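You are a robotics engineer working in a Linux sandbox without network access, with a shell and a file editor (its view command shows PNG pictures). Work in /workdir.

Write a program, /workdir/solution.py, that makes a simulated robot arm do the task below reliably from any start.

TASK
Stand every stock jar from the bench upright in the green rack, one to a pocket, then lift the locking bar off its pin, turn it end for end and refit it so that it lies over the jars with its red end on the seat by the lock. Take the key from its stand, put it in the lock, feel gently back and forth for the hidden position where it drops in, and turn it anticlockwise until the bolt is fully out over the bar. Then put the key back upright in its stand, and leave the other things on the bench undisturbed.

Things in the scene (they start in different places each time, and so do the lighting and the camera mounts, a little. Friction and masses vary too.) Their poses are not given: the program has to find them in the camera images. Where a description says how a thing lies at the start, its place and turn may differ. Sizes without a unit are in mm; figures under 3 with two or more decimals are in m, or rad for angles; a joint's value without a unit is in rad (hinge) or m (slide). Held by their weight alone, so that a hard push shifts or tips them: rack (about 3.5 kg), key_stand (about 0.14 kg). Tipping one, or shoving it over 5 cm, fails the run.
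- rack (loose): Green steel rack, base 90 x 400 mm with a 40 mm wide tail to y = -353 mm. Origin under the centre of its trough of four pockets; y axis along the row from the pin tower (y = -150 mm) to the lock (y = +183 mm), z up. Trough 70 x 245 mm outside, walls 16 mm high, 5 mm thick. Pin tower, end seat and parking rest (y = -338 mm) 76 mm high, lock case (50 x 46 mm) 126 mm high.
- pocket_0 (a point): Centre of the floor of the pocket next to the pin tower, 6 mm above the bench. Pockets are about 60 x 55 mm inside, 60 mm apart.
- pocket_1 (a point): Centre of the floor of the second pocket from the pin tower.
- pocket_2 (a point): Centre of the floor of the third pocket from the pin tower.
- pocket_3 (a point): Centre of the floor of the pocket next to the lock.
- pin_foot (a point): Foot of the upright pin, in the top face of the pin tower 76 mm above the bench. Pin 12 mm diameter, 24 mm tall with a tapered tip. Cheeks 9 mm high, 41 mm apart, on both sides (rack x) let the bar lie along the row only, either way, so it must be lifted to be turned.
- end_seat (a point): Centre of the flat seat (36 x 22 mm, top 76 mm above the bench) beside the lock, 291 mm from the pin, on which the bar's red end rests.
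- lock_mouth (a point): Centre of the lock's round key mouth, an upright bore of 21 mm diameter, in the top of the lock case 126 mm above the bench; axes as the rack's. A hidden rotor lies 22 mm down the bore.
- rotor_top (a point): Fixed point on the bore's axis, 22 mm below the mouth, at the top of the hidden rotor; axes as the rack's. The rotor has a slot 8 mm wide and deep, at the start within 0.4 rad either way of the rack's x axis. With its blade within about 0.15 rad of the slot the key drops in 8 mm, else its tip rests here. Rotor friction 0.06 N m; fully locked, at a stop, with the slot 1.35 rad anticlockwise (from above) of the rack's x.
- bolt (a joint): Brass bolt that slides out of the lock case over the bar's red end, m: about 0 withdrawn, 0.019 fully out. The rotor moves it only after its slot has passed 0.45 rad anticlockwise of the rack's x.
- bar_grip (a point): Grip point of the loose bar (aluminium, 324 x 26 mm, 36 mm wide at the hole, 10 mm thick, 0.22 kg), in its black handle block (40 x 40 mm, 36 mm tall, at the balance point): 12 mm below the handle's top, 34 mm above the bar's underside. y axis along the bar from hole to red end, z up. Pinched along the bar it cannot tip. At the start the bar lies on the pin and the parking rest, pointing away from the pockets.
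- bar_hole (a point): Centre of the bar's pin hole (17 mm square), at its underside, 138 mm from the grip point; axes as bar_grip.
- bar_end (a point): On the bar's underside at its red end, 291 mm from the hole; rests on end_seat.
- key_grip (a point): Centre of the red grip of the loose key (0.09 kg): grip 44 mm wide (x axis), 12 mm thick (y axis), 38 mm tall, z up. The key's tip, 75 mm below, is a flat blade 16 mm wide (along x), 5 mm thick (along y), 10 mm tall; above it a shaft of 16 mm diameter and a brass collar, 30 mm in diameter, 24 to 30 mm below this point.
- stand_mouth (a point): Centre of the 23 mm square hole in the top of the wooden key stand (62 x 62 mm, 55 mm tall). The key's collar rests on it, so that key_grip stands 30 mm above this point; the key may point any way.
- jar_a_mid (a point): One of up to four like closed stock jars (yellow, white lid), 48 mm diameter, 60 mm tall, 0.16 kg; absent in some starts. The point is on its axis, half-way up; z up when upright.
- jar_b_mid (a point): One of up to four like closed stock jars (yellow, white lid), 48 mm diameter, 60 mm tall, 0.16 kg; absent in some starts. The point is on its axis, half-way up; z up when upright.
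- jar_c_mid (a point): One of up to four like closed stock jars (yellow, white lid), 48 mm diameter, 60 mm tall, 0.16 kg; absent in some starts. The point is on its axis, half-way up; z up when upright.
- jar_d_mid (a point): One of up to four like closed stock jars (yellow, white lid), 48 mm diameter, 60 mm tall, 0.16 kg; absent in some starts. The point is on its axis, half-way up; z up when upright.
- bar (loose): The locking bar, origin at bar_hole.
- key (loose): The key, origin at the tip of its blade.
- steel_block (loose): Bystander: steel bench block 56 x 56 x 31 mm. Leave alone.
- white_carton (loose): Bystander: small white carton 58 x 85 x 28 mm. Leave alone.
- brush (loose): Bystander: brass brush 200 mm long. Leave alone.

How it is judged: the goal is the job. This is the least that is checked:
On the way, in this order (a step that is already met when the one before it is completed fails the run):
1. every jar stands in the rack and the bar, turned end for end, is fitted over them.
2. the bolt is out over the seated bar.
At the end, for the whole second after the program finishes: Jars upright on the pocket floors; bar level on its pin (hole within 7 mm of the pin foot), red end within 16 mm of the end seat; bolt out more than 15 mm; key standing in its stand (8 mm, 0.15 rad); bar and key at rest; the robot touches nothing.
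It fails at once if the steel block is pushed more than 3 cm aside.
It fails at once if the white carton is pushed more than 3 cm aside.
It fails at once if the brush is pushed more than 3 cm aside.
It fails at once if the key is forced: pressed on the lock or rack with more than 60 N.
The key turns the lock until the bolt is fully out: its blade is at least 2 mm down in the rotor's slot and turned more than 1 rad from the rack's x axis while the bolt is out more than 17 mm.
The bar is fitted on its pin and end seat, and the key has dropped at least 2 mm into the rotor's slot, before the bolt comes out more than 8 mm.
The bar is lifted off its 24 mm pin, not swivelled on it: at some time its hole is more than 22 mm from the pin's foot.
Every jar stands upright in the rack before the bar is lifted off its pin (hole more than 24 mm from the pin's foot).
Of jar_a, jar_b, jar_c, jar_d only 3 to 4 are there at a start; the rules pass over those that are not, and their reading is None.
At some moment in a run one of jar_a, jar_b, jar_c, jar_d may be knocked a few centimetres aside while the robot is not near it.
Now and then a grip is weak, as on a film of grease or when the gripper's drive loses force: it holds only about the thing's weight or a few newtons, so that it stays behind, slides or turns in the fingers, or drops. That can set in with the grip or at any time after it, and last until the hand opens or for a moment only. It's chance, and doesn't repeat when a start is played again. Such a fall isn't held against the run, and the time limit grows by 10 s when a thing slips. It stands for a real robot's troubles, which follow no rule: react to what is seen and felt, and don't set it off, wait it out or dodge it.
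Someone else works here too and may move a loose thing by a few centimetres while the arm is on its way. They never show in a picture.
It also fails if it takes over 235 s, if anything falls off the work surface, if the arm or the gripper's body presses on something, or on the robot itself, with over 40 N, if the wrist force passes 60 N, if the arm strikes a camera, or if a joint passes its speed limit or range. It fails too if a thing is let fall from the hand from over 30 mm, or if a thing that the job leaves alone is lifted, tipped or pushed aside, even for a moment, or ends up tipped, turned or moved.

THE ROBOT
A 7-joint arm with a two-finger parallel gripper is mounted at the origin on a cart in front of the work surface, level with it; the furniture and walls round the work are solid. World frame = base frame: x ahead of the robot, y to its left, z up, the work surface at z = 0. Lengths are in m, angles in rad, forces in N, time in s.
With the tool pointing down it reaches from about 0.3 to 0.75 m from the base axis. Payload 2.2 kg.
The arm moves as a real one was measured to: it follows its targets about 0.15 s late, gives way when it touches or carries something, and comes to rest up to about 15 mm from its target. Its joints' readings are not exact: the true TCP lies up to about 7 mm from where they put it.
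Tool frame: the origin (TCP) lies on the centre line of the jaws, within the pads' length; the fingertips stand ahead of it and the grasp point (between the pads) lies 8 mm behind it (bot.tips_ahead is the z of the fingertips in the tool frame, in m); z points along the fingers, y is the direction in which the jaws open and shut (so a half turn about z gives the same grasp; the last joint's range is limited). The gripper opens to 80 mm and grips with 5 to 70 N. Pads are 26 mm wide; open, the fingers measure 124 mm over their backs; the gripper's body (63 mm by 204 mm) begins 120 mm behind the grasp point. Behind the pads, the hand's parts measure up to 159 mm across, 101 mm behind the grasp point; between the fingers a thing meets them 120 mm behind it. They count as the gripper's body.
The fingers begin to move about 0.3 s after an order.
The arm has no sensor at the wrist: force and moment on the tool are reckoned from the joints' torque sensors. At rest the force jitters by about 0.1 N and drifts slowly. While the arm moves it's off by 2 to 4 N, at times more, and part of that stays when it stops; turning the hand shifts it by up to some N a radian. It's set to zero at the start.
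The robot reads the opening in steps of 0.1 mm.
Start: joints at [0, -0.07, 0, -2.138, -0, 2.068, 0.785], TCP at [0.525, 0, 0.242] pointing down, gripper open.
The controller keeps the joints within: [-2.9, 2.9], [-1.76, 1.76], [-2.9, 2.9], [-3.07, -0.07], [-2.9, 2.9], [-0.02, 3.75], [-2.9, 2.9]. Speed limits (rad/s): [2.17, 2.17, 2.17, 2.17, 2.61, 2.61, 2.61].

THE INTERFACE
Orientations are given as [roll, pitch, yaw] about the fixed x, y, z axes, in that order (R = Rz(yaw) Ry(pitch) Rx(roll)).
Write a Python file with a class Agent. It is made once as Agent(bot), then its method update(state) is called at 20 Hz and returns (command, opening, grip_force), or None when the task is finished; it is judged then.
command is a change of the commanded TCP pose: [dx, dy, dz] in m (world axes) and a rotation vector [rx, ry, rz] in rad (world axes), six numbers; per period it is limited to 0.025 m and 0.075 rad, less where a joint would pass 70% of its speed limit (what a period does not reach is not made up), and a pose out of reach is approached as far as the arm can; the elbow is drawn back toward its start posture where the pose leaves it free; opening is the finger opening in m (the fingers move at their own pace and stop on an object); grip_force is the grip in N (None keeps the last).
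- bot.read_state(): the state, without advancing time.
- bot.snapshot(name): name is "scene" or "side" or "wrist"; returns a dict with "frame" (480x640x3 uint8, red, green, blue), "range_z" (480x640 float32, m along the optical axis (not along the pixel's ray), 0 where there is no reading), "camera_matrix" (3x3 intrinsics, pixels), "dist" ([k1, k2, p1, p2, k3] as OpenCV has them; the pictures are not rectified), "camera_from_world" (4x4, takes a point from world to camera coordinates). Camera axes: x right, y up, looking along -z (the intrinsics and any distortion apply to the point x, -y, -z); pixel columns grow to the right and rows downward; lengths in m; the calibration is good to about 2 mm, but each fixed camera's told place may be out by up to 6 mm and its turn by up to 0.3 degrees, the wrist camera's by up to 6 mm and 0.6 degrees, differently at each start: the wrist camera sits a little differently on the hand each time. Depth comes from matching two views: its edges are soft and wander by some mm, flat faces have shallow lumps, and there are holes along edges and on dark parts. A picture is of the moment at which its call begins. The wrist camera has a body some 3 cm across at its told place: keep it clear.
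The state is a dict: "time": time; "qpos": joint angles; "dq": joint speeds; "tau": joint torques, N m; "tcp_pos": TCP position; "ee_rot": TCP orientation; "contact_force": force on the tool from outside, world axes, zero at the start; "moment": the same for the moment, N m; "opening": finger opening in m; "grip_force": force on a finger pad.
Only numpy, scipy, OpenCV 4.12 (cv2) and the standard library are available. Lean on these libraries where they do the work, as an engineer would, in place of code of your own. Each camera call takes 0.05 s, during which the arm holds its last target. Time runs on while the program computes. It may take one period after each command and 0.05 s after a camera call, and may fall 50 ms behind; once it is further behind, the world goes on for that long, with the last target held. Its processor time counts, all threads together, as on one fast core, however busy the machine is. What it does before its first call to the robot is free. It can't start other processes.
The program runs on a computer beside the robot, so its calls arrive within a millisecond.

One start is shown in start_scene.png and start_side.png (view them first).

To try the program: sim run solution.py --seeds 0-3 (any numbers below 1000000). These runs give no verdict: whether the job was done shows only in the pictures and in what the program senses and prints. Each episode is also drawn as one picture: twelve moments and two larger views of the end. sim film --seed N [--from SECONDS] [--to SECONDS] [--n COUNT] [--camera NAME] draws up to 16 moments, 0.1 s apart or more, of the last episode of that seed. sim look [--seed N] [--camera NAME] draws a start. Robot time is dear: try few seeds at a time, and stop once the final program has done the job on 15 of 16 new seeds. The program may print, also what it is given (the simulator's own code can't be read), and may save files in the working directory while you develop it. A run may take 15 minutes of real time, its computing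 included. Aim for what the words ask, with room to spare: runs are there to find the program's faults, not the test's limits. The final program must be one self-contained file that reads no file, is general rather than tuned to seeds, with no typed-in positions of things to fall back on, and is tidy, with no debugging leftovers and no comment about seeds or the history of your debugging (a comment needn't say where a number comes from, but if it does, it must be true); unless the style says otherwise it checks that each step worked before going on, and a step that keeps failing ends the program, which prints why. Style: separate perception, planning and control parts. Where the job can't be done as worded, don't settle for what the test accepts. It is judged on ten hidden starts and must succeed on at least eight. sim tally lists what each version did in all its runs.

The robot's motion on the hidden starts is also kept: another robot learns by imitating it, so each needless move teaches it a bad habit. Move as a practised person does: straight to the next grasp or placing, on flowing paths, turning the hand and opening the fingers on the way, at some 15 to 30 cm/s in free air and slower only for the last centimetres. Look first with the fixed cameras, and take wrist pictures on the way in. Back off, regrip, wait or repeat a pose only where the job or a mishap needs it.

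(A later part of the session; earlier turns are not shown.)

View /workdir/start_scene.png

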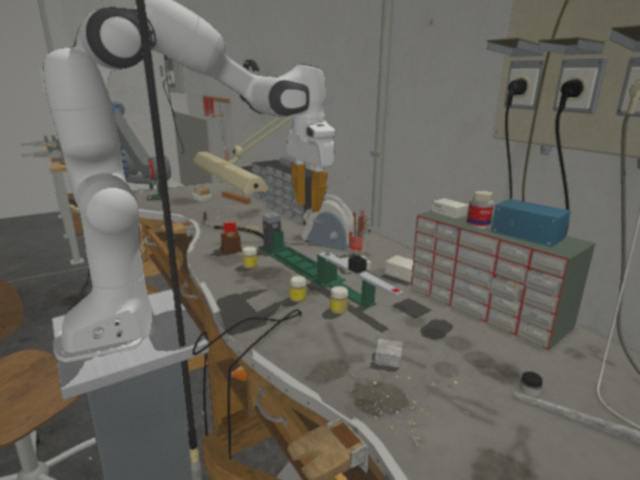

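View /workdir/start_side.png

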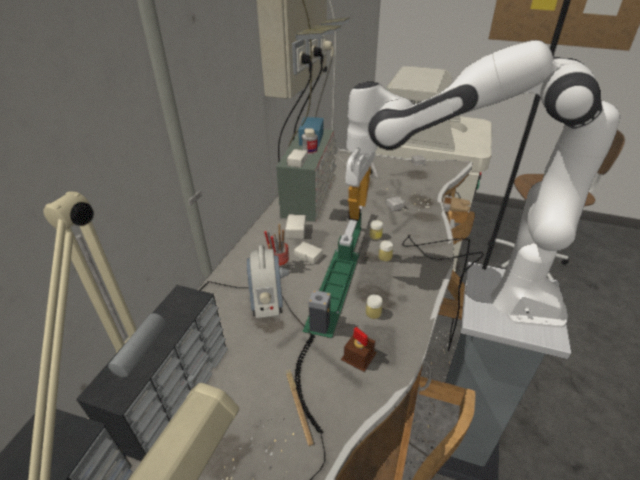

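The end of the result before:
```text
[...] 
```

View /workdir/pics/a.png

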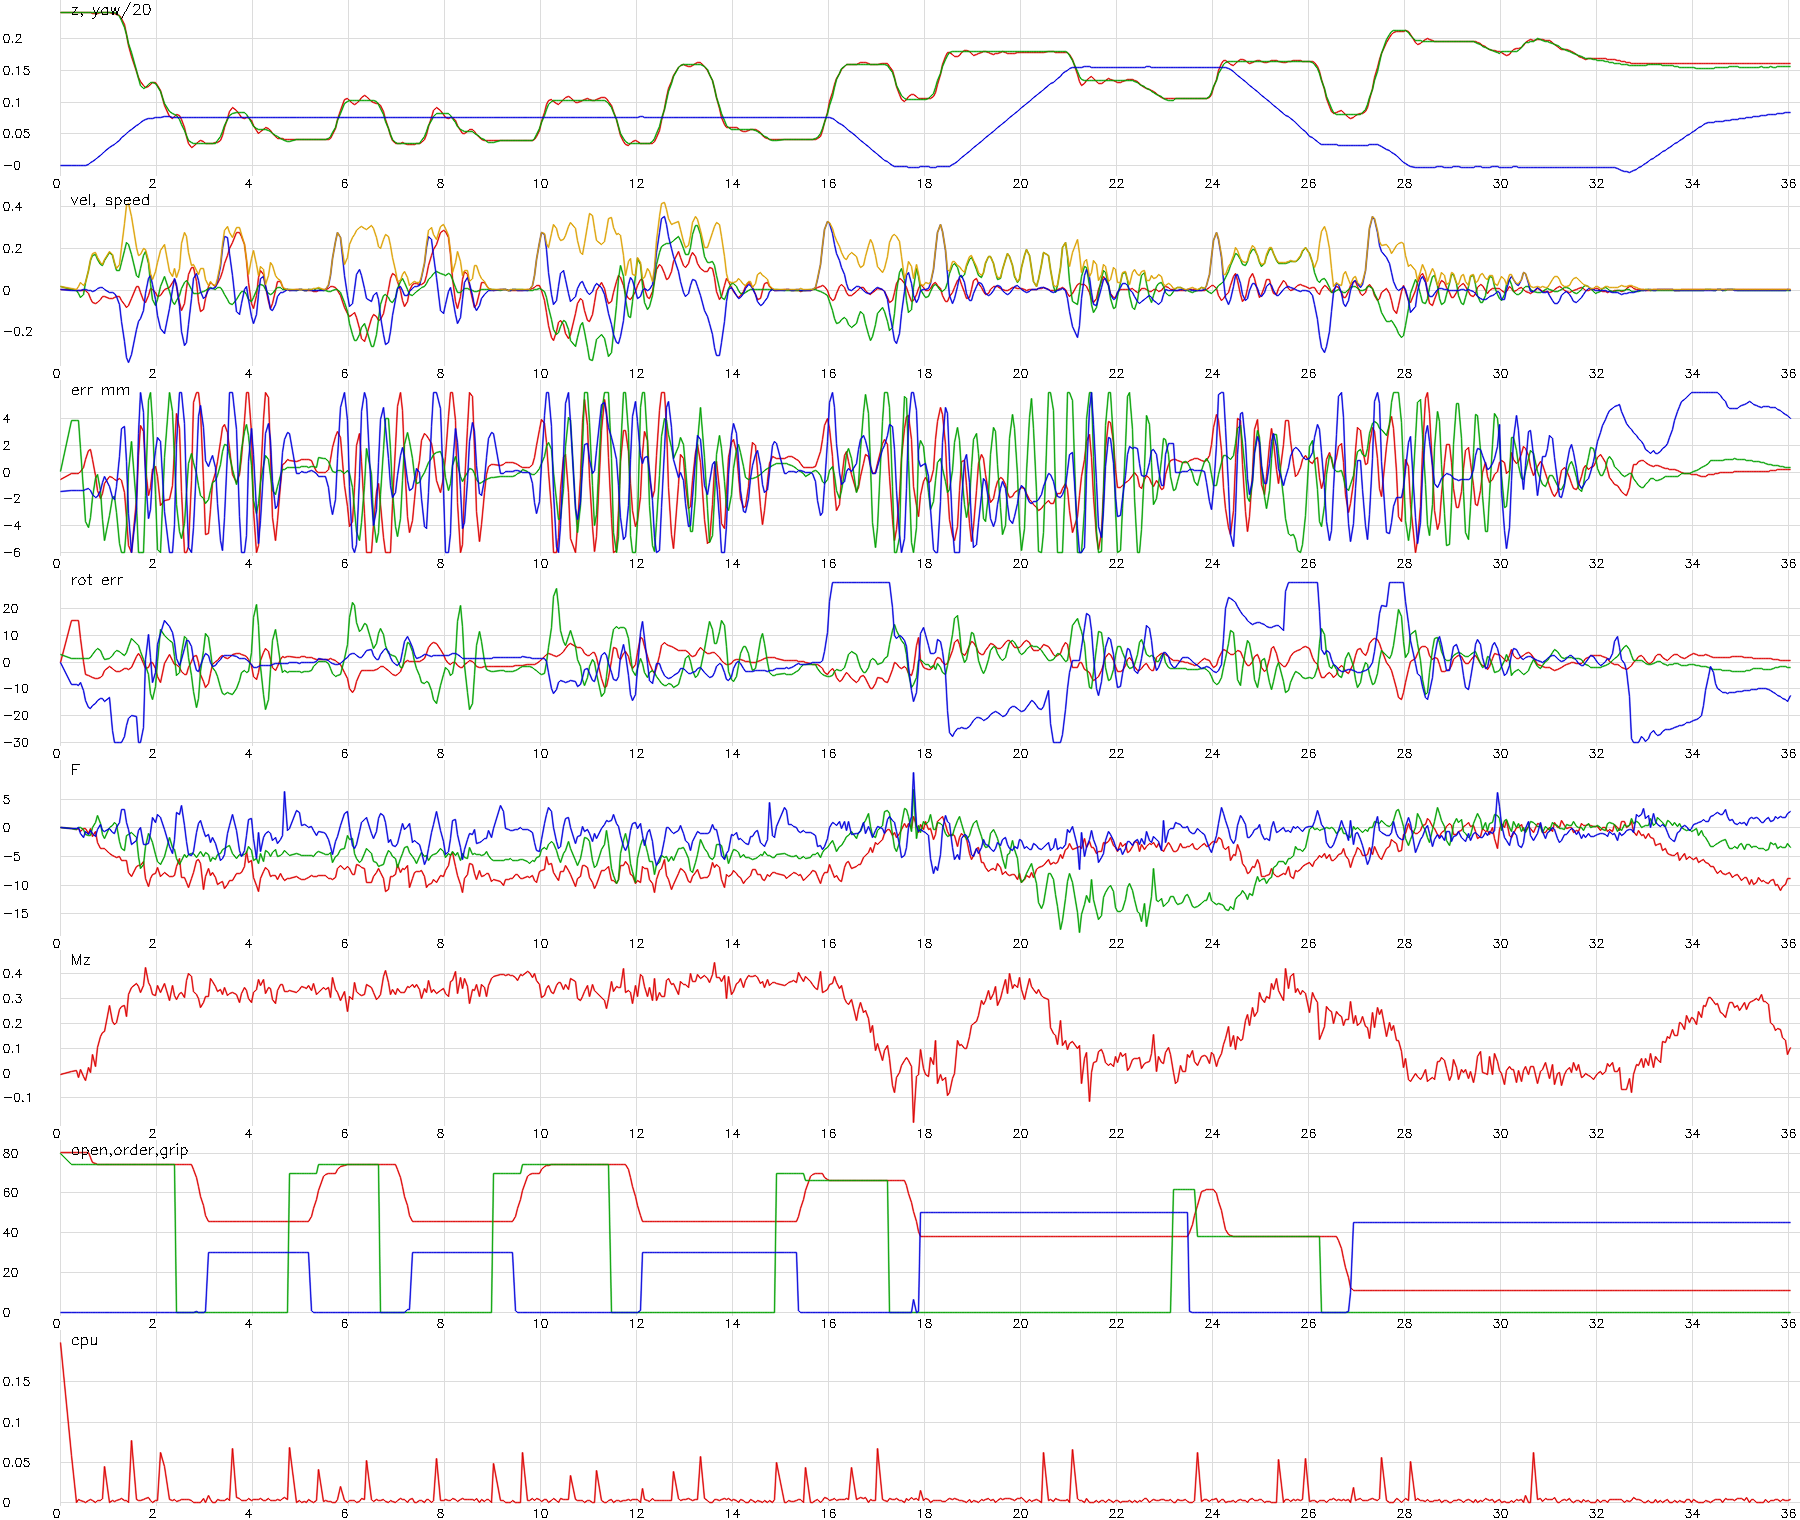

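```bash
cd /workdir; python3 - <<'E'
s=open('dev/armsim.py').read()
s=s.replace("delay=3,gain=.033):","delay=3,gain=.033,ms=1,dx=37,smooth=0.):\n        s.ms=ms;s.dx=dx;s.delay=delay;s.smooth=smooth;s.flt=Q0.copy()").replace("[Q0.copy()]*delay","[Q0.copy()]*20")
s=s.replace("qt=s.buf.pop(0)","s.buf.pop(0);i=int(s.delay);u=s.delay-i;qt=s.buf[-1-i]*(1-u)+s.buf[-2-i]*u;s.flt=s.flt+(qt-s.flt)*(h/(h+s.smooth));qt=s.flt").replace("M=mass(s.q)+np.eye(7)*s.arm","M=mass(s.q)*s.ms+np.eye(7)*s.arm").replace("[37]*3","[s.dx]*3").replace("for it in range(6)","for it in range(3)")
open('dev/armsim.py','w').write(s)
E
cat > dev/fitarm.py <<'E'
from util import *
from armsim import *
from scipy.optimize import least_squares
from multiprocessing import Pool
log,_,_=load('last'); log=[l for l in log if l['time']<17.3]
g=lambda k:np.array([l[k] for l in log]); t=g('time'); cmd=g('cmd')
x0=np.r_[.6,.7,.55,.85,.75,.95,.4, 1,1,1,1,.5,.5,.8, .15,.15,.15,.15,.1,.1,.1, 5,1,37,.01]
def kw(y): x=x0*np.exp(y); return dict(f=x[:7],visc=x[7:14],arm=x[14:21],delay=x[21],ms=x[22],dx=x[23],smooth=x[24])
def sim(y):
    s=Sim(**kw(y));P=[]
    for i in range(len(t)-1):
        p,R,J=fk(s.q); P.append(np.r_[p-log[i]['tcp_pos'],.2*Ro.from_matrix(R@Ro.from_euler('xyz',log[i]['ee_rot']).as_matrix().T).as_rotvec()])
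        while s.t<t[i+1]-.076: s.step(np.zeros(6))
        s.step(cmd[i])
    return np.array(P)*1000
def res(y): e=sim(y); return np.r_[e.ravel(),np.diff(e,axis=0).ravel()*2,y*3]
if __name__=='__main__':
  with Pool(4) as p:
    y=np.zeros(len(x0))
    for it in range(7):
        R=p.map(res,[y]+list(y+.05*np.eye(len(y)))); J=(np.array(R[1:])-R[0]).T/.05
        y=y-np.linalg.solve(J.T@J+20*np.eye(len(y)),J.T@R[0]); print(np.sqrt((R[0]**2).mean()))
    print({k:np.round(v,3).tolist() for k,v in kw(y).items()}); e=sim(y); print(np.sqrt((e**2).mean(0))); pickle.dump(kw(y),open('data/arm.pkl','wb'))
E
time OMP_NUM_THREADS=1 python3 dev/fitarm.py
```

```text
2.879232102121789
2.460660873564108
0.9268803201540069
0.7491571873381154
0.7468565288437179
0.7465739272945313
0.7465007973429358
{'f': [0.594, 0.583, 0.43, 0.508, 0.767, 0.915, 0.446], 'visc': [0.948, 0.14, 1.342, 0.095, 0.413, 0.132, 0.116], 'arm': [0.185, 0.326, 0.166, 0.118, 0.06, 0.083, 0.035], 'delay': 7.422, 'ms': 0.523, 'dx': 15.031, 'smooth': 0.003}
[0.97241412 0.59043984 1.38201704 0.34282483 0.77380988 0.5465133 ]

real	0m35.270s
user	2m2.544s
sys	0m0.193s
```

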